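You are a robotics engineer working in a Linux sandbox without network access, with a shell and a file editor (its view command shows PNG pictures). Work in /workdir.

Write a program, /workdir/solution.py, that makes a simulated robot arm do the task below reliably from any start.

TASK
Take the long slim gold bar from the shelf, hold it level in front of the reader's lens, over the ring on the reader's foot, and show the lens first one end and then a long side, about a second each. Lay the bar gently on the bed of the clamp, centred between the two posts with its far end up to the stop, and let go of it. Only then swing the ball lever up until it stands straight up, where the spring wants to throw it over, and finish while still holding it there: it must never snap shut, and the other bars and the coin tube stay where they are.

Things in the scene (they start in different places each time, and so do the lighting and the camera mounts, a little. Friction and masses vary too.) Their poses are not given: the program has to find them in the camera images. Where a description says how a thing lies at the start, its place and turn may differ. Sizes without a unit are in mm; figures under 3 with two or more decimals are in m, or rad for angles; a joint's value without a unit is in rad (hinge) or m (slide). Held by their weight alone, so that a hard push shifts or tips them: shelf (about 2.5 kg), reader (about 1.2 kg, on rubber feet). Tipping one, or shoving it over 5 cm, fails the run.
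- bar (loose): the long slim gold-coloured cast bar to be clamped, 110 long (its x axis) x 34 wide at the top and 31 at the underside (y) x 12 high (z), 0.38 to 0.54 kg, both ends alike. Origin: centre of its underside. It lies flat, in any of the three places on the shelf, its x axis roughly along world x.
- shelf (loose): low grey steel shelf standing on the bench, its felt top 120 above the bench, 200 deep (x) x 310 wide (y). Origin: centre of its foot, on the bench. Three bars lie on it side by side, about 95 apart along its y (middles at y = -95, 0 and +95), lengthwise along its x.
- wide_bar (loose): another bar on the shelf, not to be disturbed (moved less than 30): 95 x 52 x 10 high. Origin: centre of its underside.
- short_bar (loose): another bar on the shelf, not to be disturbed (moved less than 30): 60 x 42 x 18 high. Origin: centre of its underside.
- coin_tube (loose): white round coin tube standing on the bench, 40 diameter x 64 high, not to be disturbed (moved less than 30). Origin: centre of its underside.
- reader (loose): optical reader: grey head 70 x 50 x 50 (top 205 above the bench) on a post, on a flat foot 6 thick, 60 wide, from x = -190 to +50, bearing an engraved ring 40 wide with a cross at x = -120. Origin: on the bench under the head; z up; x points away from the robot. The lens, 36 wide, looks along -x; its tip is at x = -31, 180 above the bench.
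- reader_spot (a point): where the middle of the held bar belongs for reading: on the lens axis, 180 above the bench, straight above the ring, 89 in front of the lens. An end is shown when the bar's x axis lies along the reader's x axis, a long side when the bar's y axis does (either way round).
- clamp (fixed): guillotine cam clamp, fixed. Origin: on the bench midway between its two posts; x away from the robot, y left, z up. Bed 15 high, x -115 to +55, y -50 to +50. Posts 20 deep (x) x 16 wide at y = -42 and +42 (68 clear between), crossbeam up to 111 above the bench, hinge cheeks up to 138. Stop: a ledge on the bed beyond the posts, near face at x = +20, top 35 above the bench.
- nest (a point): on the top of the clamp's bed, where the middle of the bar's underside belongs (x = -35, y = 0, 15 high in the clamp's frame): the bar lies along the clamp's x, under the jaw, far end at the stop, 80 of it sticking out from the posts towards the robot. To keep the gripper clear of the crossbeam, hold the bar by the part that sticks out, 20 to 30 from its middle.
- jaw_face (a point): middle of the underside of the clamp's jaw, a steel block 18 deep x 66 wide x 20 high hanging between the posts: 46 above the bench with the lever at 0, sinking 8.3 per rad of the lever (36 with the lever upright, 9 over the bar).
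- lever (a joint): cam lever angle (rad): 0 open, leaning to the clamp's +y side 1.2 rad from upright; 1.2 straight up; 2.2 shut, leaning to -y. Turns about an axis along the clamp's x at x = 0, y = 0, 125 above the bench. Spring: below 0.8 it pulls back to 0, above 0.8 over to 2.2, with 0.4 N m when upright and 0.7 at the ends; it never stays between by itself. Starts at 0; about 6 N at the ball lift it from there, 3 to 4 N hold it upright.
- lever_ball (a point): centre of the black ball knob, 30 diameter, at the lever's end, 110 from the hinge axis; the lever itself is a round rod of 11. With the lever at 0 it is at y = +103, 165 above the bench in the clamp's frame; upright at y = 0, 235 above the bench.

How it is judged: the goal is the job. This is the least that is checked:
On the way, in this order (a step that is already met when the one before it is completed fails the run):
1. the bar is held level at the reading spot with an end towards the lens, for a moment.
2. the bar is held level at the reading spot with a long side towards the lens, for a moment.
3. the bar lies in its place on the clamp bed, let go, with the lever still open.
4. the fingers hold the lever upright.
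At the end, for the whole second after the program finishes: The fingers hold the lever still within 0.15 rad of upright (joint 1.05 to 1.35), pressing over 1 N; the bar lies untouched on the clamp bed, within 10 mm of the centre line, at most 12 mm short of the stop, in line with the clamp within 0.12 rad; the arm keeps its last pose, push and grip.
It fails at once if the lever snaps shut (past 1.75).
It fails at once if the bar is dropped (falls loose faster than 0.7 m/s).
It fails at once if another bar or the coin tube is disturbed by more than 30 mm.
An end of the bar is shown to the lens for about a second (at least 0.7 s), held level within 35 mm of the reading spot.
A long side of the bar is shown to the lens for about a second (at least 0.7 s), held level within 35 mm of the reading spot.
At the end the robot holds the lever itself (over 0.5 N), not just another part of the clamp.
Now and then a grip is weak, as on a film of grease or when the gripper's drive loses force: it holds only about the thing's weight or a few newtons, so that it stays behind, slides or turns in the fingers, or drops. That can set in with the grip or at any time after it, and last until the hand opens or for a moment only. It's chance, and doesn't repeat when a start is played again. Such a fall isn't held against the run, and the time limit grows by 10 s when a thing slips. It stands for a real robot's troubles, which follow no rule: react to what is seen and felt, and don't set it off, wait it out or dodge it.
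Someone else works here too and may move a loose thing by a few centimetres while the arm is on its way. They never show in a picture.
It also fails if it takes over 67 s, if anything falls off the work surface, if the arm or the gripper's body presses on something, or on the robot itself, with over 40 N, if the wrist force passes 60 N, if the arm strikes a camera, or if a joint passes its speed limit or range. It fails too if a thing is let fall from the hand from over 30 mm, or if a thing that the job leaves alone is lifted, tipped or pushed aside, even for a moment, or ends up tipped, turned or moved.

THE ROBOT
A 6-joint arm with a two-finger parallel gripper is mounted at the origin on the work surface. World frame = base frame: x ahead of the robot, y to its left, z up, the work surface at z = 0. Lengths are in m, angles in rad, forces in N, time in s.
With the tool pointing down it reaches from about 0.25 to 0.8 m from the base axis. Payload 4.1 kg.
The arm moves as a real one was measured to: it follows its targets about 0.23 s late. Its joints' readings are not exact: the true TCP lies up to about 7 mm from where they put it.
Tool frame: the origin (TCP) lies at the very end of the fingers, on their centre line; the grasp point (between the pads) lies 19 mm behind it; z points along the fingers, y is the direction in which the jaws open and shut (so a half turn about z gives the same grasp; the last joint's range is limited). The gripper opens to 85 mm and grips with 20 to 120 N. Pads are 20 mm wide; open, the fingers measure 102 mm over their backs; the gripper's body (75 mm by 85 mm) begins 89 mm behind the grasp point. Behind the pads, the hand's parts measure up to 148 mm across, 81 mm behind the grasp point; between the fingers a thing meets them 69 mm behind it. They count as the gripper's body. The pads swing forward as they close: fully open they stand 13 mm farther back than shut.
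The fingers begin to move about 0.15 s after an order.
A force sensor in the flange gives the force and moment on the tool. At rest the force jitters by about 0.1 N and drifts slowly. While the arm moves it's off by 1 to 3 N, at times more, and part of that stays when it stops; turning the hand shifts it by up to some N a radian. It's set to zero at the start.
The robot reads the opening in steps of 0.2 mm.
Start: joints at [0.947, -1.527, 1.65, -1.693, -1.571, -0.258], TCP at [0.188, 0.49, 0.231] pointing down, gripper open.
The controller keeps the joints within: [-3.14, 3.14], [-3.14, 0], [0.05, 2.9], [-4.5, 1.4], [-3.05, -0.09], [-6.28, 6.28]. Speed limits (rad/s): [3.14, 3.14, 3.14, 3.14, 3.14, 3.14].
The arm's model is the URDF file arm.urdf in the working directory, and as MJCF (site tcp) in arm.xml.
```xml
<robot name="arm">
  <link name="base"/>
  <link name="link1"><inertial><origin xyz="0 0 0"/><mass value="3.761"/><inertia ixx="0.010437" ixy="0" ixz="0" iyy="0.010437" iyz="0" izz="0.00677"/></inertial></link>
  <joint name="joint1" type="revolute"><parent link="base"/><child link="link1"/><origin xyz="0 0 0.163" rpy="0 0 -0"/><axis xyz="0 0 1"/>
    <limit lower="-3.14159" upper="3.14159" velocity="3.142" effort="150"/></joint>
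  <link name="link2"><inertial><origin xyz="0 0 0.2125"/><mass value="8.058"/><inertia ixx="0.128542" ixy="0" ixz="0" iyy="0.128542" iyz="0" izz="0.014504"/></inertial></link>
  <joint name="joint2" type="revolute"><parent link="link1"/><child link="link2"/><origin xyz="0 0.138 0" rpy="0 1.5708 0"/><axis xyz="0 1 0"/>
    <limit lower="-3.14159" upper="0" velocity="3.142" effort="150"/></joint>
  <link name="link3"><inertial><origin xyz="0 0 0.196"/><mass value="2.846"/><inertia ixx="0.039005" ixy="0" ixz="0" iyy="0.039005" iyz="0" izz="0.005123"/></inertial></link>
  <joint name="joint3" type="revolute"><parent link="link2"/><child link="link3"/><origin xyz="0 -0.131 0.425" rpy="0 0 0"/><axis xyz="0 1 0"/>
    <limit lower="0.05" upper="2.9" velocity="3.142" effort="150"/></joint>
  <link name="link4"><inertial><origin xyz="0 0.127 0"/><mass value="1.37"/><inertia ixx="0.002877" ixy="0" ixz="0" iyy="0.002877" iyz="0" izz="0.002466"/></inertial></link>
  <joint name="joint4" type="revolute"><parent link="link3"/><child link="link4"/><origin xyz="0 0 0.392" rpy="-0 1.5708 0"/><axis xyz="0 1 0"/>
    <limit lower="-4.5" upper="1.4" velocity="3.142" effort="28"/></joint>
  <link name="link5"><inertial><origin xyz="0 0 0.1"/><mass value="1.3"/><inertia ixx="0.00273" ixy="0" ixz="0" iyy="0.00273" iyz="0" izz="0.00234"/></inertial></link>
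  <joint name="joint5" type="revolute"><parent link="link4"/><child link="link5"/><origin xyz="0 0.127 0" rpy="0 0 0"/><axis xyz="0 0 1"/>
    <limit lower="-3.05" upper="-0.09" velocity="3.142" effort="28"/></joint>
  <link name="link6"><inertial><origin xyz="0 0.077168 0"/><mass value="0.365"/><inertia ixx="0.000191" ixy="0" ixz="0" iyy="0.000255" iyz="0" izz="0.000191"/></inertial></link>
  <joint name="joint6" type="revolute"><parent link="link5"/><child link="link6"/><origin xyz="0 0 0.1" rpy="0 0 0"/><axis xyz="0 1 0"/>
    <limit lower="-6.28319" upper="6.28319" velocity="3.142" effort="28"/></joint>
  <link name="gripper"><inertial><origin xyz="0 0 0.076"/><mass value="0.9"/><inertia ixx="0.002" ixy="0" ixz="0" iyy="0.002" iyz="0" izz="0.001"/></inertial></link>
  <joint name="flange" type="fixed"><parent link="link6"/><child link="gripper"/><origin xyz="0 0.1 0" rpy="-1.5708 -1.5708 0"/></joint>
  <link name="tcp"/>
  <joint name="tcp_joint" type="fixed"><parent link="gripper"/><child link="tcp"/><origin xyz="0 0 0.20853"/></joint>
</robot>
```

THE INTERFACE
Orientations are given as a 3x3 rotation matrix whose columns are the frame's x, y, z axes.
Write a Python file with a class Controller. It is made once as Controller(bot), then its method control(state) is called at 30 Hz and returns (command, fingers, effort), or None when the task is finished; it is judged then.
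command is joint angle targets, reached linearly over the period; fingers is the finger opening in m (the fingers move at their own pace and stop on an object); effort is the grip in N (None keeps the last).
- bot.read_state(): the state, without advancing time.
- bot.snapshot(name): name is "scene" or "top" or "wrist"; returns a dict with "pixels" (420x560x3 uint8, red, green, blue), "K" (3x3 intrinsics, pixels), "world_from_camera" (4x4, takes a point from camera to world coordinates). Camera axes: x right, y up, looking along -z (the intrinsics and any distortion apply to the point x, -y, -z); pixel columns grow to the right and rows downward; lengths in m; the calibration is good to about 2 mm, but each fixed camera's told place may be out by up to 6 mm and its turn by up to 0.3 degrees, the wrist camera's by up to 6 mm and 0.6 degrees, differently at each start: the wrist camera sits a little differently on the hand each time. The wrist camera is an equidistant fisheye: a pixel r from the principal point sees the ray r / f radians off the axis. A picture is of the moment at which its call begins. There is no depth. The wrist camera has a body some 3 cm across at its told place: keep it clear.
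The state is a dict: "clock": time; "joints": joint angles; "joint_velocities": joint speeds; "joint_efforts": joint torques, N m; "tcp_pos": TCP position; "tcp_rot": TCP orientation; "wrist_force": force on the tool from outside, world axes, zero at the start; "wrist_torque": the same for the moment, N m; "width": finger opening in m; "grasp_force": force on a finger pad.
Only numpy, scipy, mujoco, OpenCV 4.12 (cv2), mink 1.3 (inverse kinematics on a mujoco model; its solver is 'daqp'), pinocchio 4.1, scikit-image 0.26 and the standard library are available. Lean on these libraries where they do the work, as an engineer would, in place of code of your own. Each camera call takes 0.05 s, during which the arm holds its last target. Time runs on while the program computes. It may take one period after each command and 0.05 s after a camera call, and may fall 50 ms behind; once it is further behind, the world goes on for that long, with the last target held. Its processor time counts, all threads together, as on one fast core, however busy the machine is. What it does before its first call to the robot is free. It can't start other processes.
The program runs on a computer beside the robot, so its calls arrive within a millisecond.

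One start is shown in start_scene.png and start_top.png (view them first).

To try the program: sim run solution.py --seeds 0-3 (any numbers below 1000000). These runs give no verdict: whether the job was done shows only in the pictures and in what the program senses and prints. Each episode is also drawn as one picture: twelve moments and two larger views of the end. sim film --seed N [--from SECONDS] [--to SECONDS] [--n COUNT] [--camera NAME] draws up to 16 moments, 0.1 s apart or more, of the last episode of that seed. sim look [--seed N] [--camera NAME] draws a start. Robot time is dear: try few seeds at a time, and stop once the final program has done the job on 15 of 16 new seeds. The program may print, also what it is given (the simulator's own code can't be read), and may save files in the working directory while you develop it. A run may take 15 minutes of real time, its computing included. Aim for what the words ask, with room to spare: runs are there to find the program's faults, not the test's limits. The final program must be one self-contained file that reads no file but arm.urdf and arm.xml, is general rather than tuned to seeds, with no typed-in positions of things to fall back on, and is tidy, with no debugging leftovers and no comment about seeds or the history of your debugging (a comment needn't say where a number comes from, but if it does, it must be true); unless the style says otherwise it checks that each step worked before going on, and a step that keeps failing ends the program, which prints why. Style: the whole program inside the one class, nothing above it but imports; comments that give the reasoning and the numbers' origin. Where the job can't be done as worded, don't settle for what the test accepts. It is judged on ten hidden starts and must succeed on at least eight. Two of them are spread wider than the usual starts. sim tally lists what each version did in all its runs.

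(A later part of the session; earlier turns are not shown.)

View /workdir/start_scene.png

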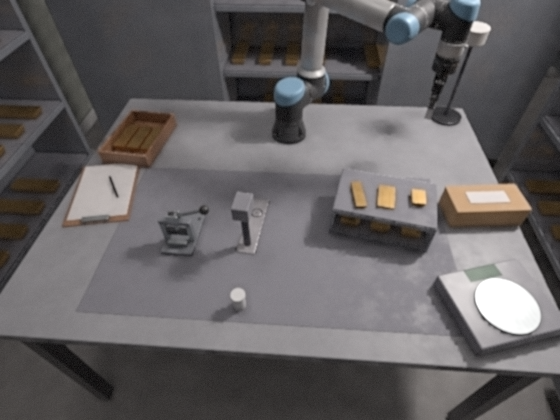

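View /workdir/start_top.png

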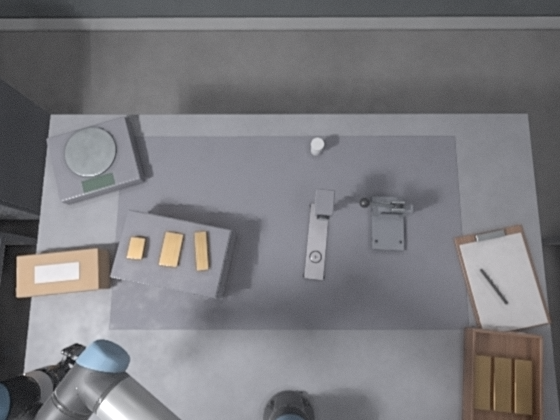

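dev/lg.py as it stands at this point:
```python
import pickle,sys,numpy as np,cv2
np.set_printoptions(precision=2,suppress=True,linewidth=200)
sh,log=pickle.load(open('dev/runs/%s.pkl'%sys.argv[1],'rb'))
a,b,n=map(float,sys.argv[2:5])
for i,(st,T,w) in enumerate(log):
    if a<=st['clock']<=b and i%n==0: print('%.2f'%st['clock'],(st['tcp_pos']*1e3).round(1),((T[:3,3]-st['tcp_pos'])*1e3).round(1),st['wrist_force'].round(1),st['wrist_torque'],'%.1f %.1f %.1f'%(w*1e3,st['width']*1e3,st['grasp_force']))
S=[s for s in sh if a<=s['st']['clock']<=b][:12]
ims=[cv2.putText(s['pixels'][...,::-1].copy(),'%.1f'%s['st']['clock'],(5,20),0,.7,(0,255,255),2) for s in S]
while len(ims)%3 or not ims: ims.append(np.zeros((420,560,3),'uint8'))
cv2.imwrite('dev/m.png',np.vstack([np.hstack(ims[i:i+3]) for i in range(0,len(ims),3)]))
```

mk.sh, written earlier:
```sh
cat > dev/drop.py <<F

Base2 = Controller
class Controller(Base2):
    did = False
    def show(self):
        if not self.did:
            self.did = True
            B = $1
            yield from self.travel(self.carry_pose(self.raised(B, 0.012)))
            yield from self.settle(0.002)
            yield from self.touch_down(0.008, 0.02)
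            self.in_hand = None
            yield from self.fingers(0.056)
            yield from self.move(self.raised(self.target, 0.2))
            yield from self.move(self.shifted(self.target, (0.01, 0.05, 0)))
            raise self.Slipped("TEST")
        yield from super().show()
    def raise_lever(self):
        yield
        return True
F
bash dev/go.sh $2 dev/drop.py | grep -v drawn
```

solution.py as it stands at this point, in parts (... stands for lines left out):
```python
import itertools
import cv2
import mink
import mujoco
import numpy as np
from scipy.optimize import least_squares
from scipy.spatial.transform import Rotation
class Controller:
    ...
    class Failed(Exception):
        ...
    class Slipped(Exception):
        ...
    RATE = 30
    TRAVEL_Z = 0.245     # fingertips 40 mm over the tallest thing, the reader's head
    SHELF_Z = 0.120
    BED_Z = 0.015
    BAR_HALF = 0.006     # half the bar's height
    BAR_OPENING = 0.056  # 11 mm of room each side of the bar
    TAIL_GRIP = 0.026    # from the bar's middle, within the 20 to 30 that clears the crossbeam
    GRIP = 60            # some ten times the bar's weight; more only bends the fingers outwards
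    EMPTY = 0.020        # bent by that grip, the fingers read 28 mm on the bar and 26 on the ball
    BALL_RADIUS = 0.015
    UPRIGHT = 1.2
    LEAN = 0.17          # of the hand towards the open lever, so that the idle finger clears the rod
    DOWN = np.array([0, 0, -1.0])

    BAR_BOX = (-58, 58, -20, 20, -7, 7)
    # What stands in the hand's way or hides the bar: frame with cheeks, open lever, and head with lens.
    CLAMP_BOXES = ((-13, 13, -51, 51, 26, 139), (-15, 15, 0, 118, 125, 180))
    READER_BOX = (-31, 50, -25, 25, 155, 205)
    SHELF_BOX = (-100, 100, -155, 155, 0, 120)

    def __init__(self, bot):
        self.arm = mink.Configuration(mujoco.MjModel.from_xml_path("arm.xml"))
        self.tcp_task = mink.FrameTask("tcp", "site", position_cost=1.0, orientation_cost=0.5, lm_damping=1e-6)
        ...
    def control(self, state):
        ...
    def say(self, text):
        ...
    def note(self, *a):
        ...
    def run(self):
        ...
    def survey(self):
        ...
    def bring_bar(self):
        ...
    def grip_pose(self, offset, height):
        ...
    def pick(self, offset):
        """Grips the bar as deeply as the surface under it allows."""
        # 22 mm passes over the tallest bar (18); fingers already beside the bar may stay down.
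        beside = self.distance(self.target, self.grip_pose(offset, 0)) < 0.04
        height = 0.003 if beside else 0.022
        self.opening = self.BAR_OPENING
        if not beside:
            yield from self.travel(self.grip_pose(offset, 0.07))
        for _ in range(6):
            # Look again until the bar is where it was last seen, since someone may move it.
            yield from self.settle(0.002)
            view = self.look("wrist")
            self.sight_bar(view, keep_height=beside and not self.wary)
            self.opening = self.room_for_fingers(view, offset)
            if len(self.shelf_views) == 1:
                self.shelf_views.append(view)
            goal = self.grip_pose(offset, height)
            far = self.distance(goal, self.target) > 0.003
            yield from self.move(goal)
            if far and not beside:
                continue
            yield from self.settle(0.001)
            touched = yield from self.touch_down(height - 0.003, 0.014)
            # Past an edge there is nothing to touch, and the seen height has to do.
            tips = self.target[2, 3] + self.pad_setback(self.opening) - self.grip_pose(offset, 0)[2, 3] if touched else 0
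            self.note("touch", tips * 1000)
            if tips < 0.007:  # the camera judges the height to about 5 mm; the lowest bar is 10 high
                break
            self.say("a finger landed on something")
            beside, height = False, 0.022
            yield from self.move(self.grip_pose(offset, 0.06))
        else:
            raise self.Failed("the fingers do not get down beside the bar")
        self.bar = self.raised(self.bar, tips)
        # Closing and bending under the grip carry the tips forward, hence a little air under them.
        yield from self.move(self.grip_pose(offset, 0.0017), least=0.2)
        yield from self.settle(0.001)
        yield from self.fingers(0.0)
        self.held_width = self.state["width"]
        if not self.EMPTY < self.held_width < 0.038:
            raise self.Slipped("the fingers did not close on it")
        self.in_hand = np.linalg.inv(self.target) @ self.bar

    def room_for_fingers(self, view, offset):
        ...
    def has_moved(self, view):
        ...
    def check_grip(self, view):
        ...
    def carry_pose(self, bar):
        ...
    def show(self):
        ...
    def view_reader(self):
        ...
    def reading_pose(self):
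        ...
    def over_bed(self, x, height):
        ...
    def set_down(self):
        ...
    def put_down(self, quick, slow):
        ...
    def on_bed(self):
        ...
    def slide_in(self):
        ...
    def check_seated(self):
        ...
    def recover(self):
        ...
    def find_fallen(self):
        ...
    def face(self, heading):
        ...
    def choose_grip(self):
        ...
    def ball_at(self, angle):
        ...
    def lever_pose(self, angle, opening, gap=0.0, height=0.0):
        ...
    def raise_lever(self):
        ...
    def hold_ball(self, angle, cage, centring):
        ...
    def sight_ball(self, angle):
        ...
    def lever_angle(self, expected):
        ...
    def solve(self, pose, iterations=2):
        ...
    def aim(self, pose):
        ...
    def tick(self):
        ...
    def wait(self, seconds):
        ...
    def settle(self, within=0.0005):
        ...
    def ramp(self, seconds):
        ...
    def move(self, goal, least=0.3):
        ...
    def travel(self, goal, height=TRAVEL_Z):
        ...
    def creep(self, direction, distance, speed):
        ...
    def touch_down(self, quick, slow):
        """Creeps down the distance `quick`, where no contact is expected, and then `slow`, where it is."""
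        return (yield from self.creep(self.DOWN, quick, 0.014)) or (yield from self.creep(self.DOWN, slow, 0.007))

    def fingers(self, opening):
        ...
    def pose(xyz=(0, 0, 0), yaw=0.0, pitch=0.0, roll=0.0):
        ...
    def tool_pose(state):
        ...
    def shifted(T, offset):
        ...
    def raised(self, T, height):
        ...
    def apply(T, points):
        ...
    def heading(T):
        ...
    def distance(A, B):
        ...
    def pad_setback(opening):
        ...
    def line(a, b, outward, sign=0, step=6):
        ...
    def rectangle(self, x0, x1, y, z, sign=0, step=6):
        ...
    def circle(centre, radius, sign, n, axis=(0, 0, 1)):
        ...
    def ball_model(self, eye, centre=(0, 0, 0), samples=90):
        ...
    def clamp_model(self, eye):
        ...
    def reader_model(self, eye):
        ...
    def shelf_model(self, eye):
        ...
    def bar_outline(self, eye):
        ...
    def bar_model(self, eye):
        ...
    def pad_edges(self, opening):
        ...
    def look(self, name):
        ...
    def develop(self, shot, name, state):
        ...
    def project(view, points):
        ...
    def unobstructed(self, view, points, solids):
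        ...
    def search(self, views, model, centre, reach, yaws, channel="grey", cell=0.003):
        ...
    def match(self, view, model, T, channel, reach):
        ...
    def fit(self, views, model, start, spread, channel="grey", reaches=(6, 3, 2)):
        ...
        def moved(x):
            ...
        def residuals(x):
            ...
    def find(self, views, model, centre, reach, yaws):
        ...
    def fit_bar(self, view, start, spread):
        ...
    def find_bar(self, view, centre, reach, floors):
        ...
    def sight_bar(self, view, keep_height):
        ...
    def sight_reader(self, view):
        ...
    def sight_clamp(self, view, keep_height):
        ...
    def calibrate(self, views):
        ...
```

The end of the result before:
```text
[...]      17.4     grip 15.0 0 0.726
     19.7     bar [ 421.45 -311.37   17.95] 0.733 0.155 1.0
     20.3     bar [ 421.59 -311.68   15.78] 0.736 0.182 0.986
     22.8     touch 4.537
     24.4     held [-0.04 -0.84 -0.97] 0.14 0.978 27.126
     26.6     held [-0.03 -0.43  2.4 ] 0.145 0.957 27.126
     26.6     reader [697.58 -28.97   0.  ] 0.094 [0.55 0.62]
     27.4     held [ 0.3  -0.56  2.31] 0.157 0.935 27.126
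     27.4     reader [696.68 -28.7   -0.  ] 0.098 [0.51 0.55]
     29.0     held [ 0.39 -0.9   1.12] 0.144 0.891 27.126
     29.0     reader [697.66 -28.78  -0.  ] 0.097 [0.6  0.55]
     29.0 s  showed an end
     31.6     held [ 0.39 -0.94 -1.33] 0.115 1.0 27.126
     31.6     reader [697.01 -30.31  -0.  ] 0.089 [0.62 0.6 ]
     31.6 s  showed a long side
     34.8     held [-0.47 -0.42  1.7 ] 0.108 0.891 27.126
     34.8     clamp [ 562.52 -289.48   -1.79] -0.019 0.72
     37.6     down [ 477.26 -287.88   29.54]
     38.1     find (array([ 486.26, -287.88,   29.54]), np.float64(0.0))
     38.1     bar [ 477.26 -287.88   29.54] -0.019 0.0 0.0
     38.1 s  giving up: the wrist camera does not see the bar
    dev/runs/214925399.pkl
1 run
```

```bash
cd /workdir; python dev/lg.py 214925399 17 39 9000
```

View /workdir/dev/m.png

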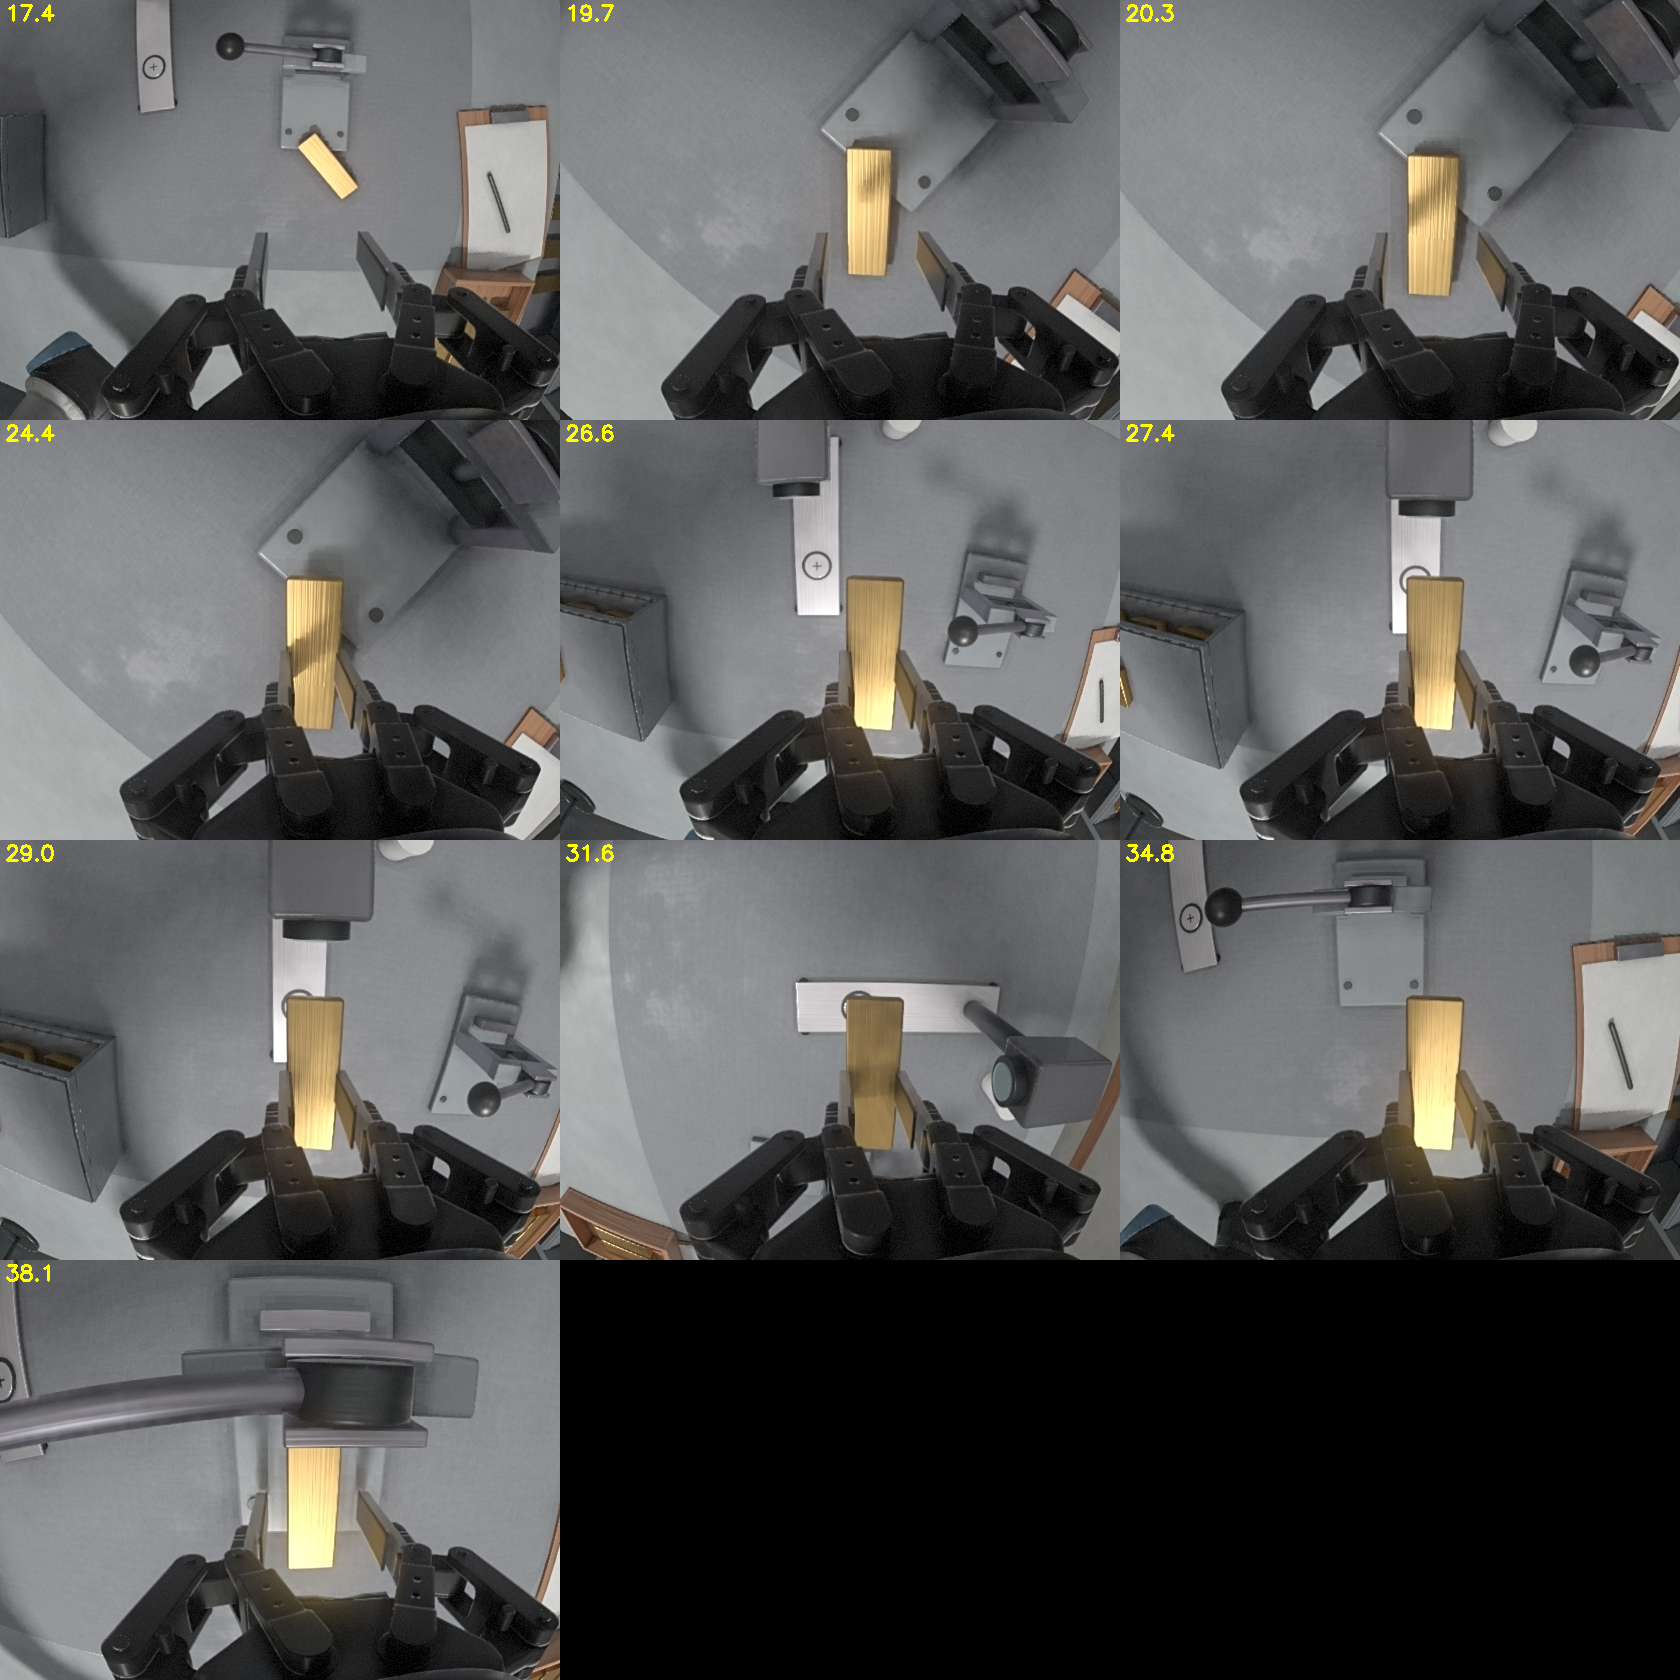

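```bash
cd /workdir; python - <<'E'
s=open('solution.py').read()
def rep(a,b):
    global s
    assert s.count(a)==1,a
    s=s.replace(a,b)
rep("frame with cheeks, open lever, and head with lens.","frame with cheeks, open lever's rod and ball; head with lens.")
rep("(-15, 15, 0, 118, 125, 180))","(-7, 7, 0, 88, 125, 166), (-15, 15, 87, 118, 150, 180))")
rep('''        if not beside:
            yield from self.travel(self.grip_pose(offset, 0.07))
''','''        if beside:
            yield from self.move(self.grip_pose(offset, height))
        else:
            yield from self.travel(self.grip_pose(offset, 0.07))
''')
rep("self.DOWN, quick, 0.014","self.DOWN, quick, 0.012")
open('solution.py','w').write(s)
E
bash dev/mk.sh "self.reader @ self.pose((-0.095, 0.0, 0.012), 3.0)" 2 | grep -v -e held -e 'reader \[';  bash dev/mk.sh "self.reader @ self.pose((-0.12, 0.0, 0.012), -1.5)" 0| grep -v -e held -e 'reader \['
```

```text
seed 2: ran (57.61 s, 0.79 s of it while the program computed)
  peaks (forces smoothed over 0.04 s; joint_speed as a share of its limit): {'wrist_N': 12.51, 'joint_speed': 0.69}
  printed:
      0.1     find (array([559.31, 355.63, 148.38]), np.float64(0.99))
      1.1     mount [0.61 4.28 2.7 ] 0.858
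      3.5     bar [559.27 354.24 133.16] -0.258 0.0 0.871
      4.4     bar [558.94 354.22 131.39] -0.257 0.0 1.0
      8.4     touch 0
     17.8 s  the bar slipped: TEST
     20.9     find (array([608.5 , -74.01,  12.57]), np.float64(1.0)) (array([608.46, -74.02,  12.5 ]), np.float64(1.0))
     20.9 s  found the bar again at [ 0.61 -0.07  0.01]
     20.9     grip 15.0 0 2.928
     25.1     bar [607.92 -74.53  16.38] 2.933 0.114 1.0
     25.9     bar [608.46 -74.64  16.82] 2.925 0.013 1.0
     29.9     touch -4.899
     37.7 s  showed an end
     40.3 s  showed a long side
     43.2     clamp [ 653.78 -269.68   -1.83] -0.108 0.877
     46.8     down [ 569.09 -260.5    21.55]
     47.9     bar [ 569.72 -259.91   24.4 ] -0.108 0.0 1.0
     50.3     touch -3.919
     54.7     down [ 618.12 -265.81   21.4 ]
     56.2     bar [ 618.34 -265.84   20.48] -0.114 -0.0 1.0
     56.2     clamp [ 653.44 -269.62   -0.52] -0.108 0.883
     56.2 s  the bar lies 0.3 mm short of the stop, -0.0 mm off centre, turned -0.005 rad
    dev/runs/215007705.pkl
1 run
seed 0: ran (51.8 s, 0.83 s of it while the program computed)
  peaks (forces smoothed over 0.04 s; joint_speed as a share of its limit): {'wrist_N': 19.61, 'joint_speed': 0.6}
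  printed:
      0.1     find (array([467.85, 296.88, 145.35]), np.float64(0.99))
      1.1     mount [-1.23  3.48 -0.65] 0.892
      3.5     bar [465.49 296.06 124.57] -0.256 0.0 1.0
      4.4     bar [465.45 296.09 128.07] -0.255 0.0 0.987
      4.8     bar [465.4  296.11 128.03] -0.256 0.0 0.974
      8.4     touch -2.69
     16.7 s  the bar slipped: TEST
     18.9     find (array([454.19,  70.45,  12.46]), np.float64(1.0)) (array([454.18,  70.51,  12.35]), np.float64(0.99))
     18.9 s  found the bar again at [0.45 0.07 0.01]
     18.9     grip 15.0 0 1.406
     21.7     bar [453.53  69.    14.13] 1.411 0.079 0.99
     22.5     bar [453.62  68.81  14.02] 1.409 0.052 1.0
     26.1     touch -2.256
     32.7 s  showed an end
     35.3 s  showed a long side
     38.2     clamp [ 529.66 -275.17   -2.2 ] 0.037 0.91
     41.8     down [ 444.52 -278.34   21.45]
     42.9     bar [ 445.22 -277.29   23.07] 0.033 -0.0 1.0
     45.0     touch -2.611
     48.9     down [ 494.41 -276.48   24.52]
     50.4     bar [ 493.79 -275.54   20.46] 0.03 -0.0 1.0
     50.4     clamp [ 529.38 -275.5    -0.54] 0.039 0.72
     50.4 s  the bar lies 0.6 mm short of the stop, 1.3 mm off centre, turned -0.009 rad
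    dev/runs/215056961.pkl
1 run
```

```bash
cd /workdir; python dev/lg.py 215056961 45.6 49.4 2 | cut -c1-130
```

```text
45.62 [ 419.3 -278.2   15.9] [-0.   0.   0.2] [ 5.3 -5.5 -0.4] [-0.19 -0.18 -0.07] 0.0 54.6 0.0
45.68 [ 419.3 -278.2   16. ] [-0.   0.   0.1] [ 4.9 -5.5 -0.6] [-0.19 -0.17 -0.07] 0.0 45.1 0.0
45.75 [ 419.2 -278.1   16.1] [-0.   0.   0.1] [ 5.3 -5.3 -0.5] [-0.18 -0.17 -0.06] 0.0 35.0 0.0
45.82 [ 419.6 -278.6   16.8] [-0.4  0.5 -0.6] [ 4.3 -4.3  9.4] [ 0.17  0.18 -0.04] 0.0 27.9 60.1
45.88 [ 419.6 -278.6   16.8] [-0.4  0.4 -0.6] [ 4.1 -4.8  9.7] [ 0.08  0.13 -0.04] 0.0 27.9 60.2
45.95 [ 419.6 -278.6   16.8] [-0.4  0.4 -0.3] [ 5.1 -5.4  7.6] [-0.19 -0.16 -0.1 ] 0.0 27.9 60.1
46.02 [ 419.6 -278.6   16.8] [-0.4  0.   1. ] [ 5.3 -5.2  8. ] [-0.15 -0.13 -0.1 ] 0.0 27.9 60.1
46.08 [ 419.6 -278.6   16.8] [-0.3 -0.4  2.5] [ 6.5 -6.5  3. ] [-0.5  -0.55 -0.09] 0.0 27.9 59.5
46.15 [ 419.2 -278.3   16.8] [ 0.  -0.9  3.3] [ 5.6 -5.4 -3.1] [-0.26 -0.26 -0.08] 0.0 29.5 38.6
46.22 [ 419.1 -278.4   17.4] [ 0.2 -0.9  2.8] [ 5.8 -5.5 -2.7] [-0.15 -0.18 -0.06] 0.0 29.5 38.1
46.28 [ 419.1 -278.6   18.2] [ 0.9 -0.6  2. ] [ 5.7 -5.2 -2.8] [-0.09 -0.17 -0.05] 0.0 29.5 37.2
46.35 [ 419.2 -278.8   18.8] [ 3.  -0.4  1.3] [ 5.  -5.2 -3.1] [-0.08 -0.13 -0.05] 0.0 29.5 36.5
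46.42 [ 419.4 -278.9   19.3] [ 6.6 -0.2  0.9] [ 4.5 -4.8 -3.2] [-0.1  -0.   -0.05] 0.0 29.5 36.0
46.48 [ 420.2 -279.    19.6] [11.3  0.1  0.6] [ 4.5 -4.8 -3.2] [-0.18  0.07 -0.06] 0.0 29.5 35.7
46.55 [ 421.9 -279.    19.7] [16.1  0.4  0.4] [ 4.7 -5.2 -2.5] [-0.2   0.08 -0.07] 0.0 29.5 35.5
46.62 [ 424.9 -278.9   19.8] [20.   0.6  0.3] [ 4.8 -6.  -2.3] [-0.2   0.05 -0.07] 0.0 29.3 38.7
46.68 [ 429.1 -278.8   19.9] [22.4  0.7  0.3] [ 3.9 -5.1 -3.3] [-0.19  0.04 -0.06] 0.0 29.1 40.6
46.75 [ 434.3 -278.7   19.9] [22.7  0.8  0.2] [ 4.1 -4.8 -2.5] [-0.19  0.01 -0.06] 0.0 29.1 40.6
46.82 [ 440.  -278.5   20. ] [20.8  0.8  0.2] [ 4.  -5.3 -2.7] [-0.18 -0.04 -0.06] 0.0 29.1 40.6
46.88 [ 445.8 -278.3   20. ] [17.2  0.7  0.1] [ 5.1 -3.9 -2.8] [-0.18 -0.05 -0.06] 0.0 29.1 40.6
46.95 [ 451.  -278.1   20. ] [12.6  0.5  0.2] [ 5.  -4.4 -3.5] [-0.19 -0.08 -0.06] 0.0 29.1 40.7
47.02 [ 455.3 -277.9   20. ] [8.4 0.3 0.2] [ 4.5 -5.4 -2.4] [-0.17 -0.08 -0.06] 0.0 29.1 40.7
47.08 [ 458.5 -277.8   20.1] [5.2 0.2 0.1] [ 4.2 -5.2 -0.4] [-0.16  0.01 -0.06] 0.0 29.1 40.8
47.15 [ 460.5 -277.7   20.1] [3.2 0.1 0.1] [ 4.6 -5.1 -0.4] [-0.16  0.04 -0.06] 0.0 29.1 40.8
47.22 [ 461.8 -277.7   20.1] [1.9 0.1 0.1] [ 4.7 -4.7 -1.1] [-0.17  0.08 -0.06] 0.0 29.1 40.8
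47.28 [ 462.6 -277.6   20.1] [1.2 0.  0.1] [ 4.4 -4.9 -0.3] [-0.17  0.09 -0.06] 0.0 29.1 40.8
47.35 [ 463.  -277.6   20.1] [1.2 0.  0.1] [ 4.2 -5.3 -0.4] [-0.19  0.11 -0.06] 0.0 29.1 40.8
47.42 [ 463.3 -277.6   20.1] [1.5 0.  0.1] [ 4.4 -5.  -0.2] [-0.2   0.12 -0.06] 0.0 29.1 40.8
47.48 [ 463.5 -277.6   20.1] [1.8 0.  0.1] [ 3.7 -5.2 -0.3] [-0.19  0.12 -0.05] 0.0 29.1 40.8
47.55 [ 463.9 -277.6   20.1] [1.9 0.  0.1] [ 4.2 -5.1 -0.6] [-0.19  0.12 -0.06] 0.0 29.1 40.8
47.62 [ 464.3 -277.6   20.1] [2.  0.  0.1] [ 4.2 -5.5 -0.7] [-0.19  0.11 -0.06] 0.0 29.1 40.8
47.68 [ 464.8 -277.6   20.1] [2.1 0.1 0.1] [ 4.  -5.2 -0.2] [-0.19  0.12 -0.06] 0.0 29.1 40.8
47.75 [ 465.3 -277.5   20.1] [2.2 0.  0.1] [ 4.1 -5.1 -0.7] [-0.19  0.12 -0.05] 0.0 29.1 40.8
47.82 [ 465.8 -277.5   20.1] [2.2 0.  0.1] [ 4.4 -5.5 -0.7] [-0.2   0.12 -0.05] 0.0 29.1 40.8
47.88 [ 466.3 -277.5   20.1] [2.2 0.1 0.1] [ 4.6 -4.5 -1. ] [-0.19  0.11 -0.06] 0.0 29.1 40.8
47.95 [ 466.8 -277.5   20.1] [2.2 0.  0.1] [ 4.7 -5.1 -0.6] [-0.19  0.11 -0.07] 0.0 29.1 40.8
48.02 [ 467.4 -277.5   20.1] [2.2 0.  0.1] [ 4.8 -5.  -0.6] [-0.19  0.09 -0.07] 0.0 29.1 40.8
48.08 [ 467.9 -277.4   20.1] [2.2 0.1 0.1] [ 4.5 -5.4 -1. ] [-0.19  0.1  -0.06] 0.0 29.1 40.8
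48.15 [ 468.4 -277.4   20.1] [2.2 0.1 0.1] [ 4.1 -5.6 -0.6] [-0.2   0.12 -0.06] 0.0 29.1 40.8
48.22 [ 469.  -277.4   20.1] [2.2 0.1 0.1] [ 4.5 -5.4 -0.8] [-0.2   0.11 -0.06] 0.0 29.1 40.8
48.28 [ 469.4 -277.4   20.1] [-0.2 -0.   0.1] [ 0.7 -5.2  1.3] [-0.12  1.03 -0.05] 0.0 29.1 41.0
48.35 [ 469.8 -277.4   20.1] [-0.8 -0.   0.1] [ 1.6 -5.1  1.3] [-0.09  0.92 -0.05] 0.0 29.1 41.0
48.42 [ 469.8 -277.4   20.1] [-1.3 -0.   0.1] [ 3.1 -5.4  0.2] [-0.18  0.47 -0.06] 0.0 29.1 40.9
48.48 [ 469.7 -277.4   20.1] [-1.3 -0.   0.1] [ 6.  -5.6 -1.8] [-0.3  -0.35 -0.07] 0.0 29.1 40.7
48.55 [ 469.4 -277.4   20.1] [-1.  -0.1  0.1] [ 5.6 -5.5 -1.5] [-0.21 -0.38 -0.06] 0.0 29.1 40.7
48.62 [ 469.1 -277.4   20.1] [-0.7 -0.1  0.1] [ 6.  -5.8 -1.6] [-0.19 -0.37 -0.06] 0.0 29.1 40.7
48.68 [ 468.8 -277.4   20.1] [-0.4 -0.1 -0.2] [ 5.9 -5.3 -1.9] [-0.18 -0.39 -0.06] 0.0 29.1 40.7
48.75 [ 468.7 -277.4   20.1] [-0.2 -0.1 -0.6] [ 6.2 -5.  -1.4] [-0.17 -0.39 -0.07] 0.0 29.1 40.7
48.82 [ 468.6 -277.4   20. ] [-0.2 -0.1 -1.1] [ 6.2 -4.8  0.1] [-0.02 -0.38 -0.07] 0.0 29.1 40.9
48.88 [ 468.6 -277.4   20. ] [-0.2 -0.   0.2] [ 4.7 -3.4  4.6] [ 0.4   0.04 -0.06] 56.0 29.1 41.2
48.95 [ 468.6 -277.4   20. ] [-0.2 -0.   0.3] [ 5.2 -3.2  4.7] [ 0.41  0.   -0.05] 56.0 29.1 41.3
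49.02 [ 468.6 -277.4   20. ] [-0.2 -0.   0.2] [ 6.2 -4.2  1. ] [ 0.08 -0.44 -0.06] 56.0 29.1 41.0
49.08 [ 468.4 -277.3   19.9] [ 0.  -0.1  0.3] [ 5.4 -5.5  0.1] [-0.17 -0.16 -0.06] 56.0 35.0 0.0
49.15 [ 468.4 -277.4   20.1] [-0.  -0.   0.2] [ 5.3 -5.4  0.6] [-0.17 -0.17 -0.06] 56.0 44.9 0.0
49.22 [ 468.4 -277.4   20.1] [-0.  -0.   0.1] [ 5.1 -5.1  0.3] [-0.17 -0.17 -0.06] 56.0 54.6 0.0
49.28 [ 468.4 -277.5   20.2] [-0.   0.   0.1] [ 5.2 -5.2  0.2] [-0.17 -0.18 -0.05] 56.0 56.0 0.0
49.35 [ 468.4 -277.5   20.2] [-0.   0.   0.2] [ 5.2 -4.9  0.1] [-0.17 -0.18 -0.06] 56.0 56.0 0.0
```

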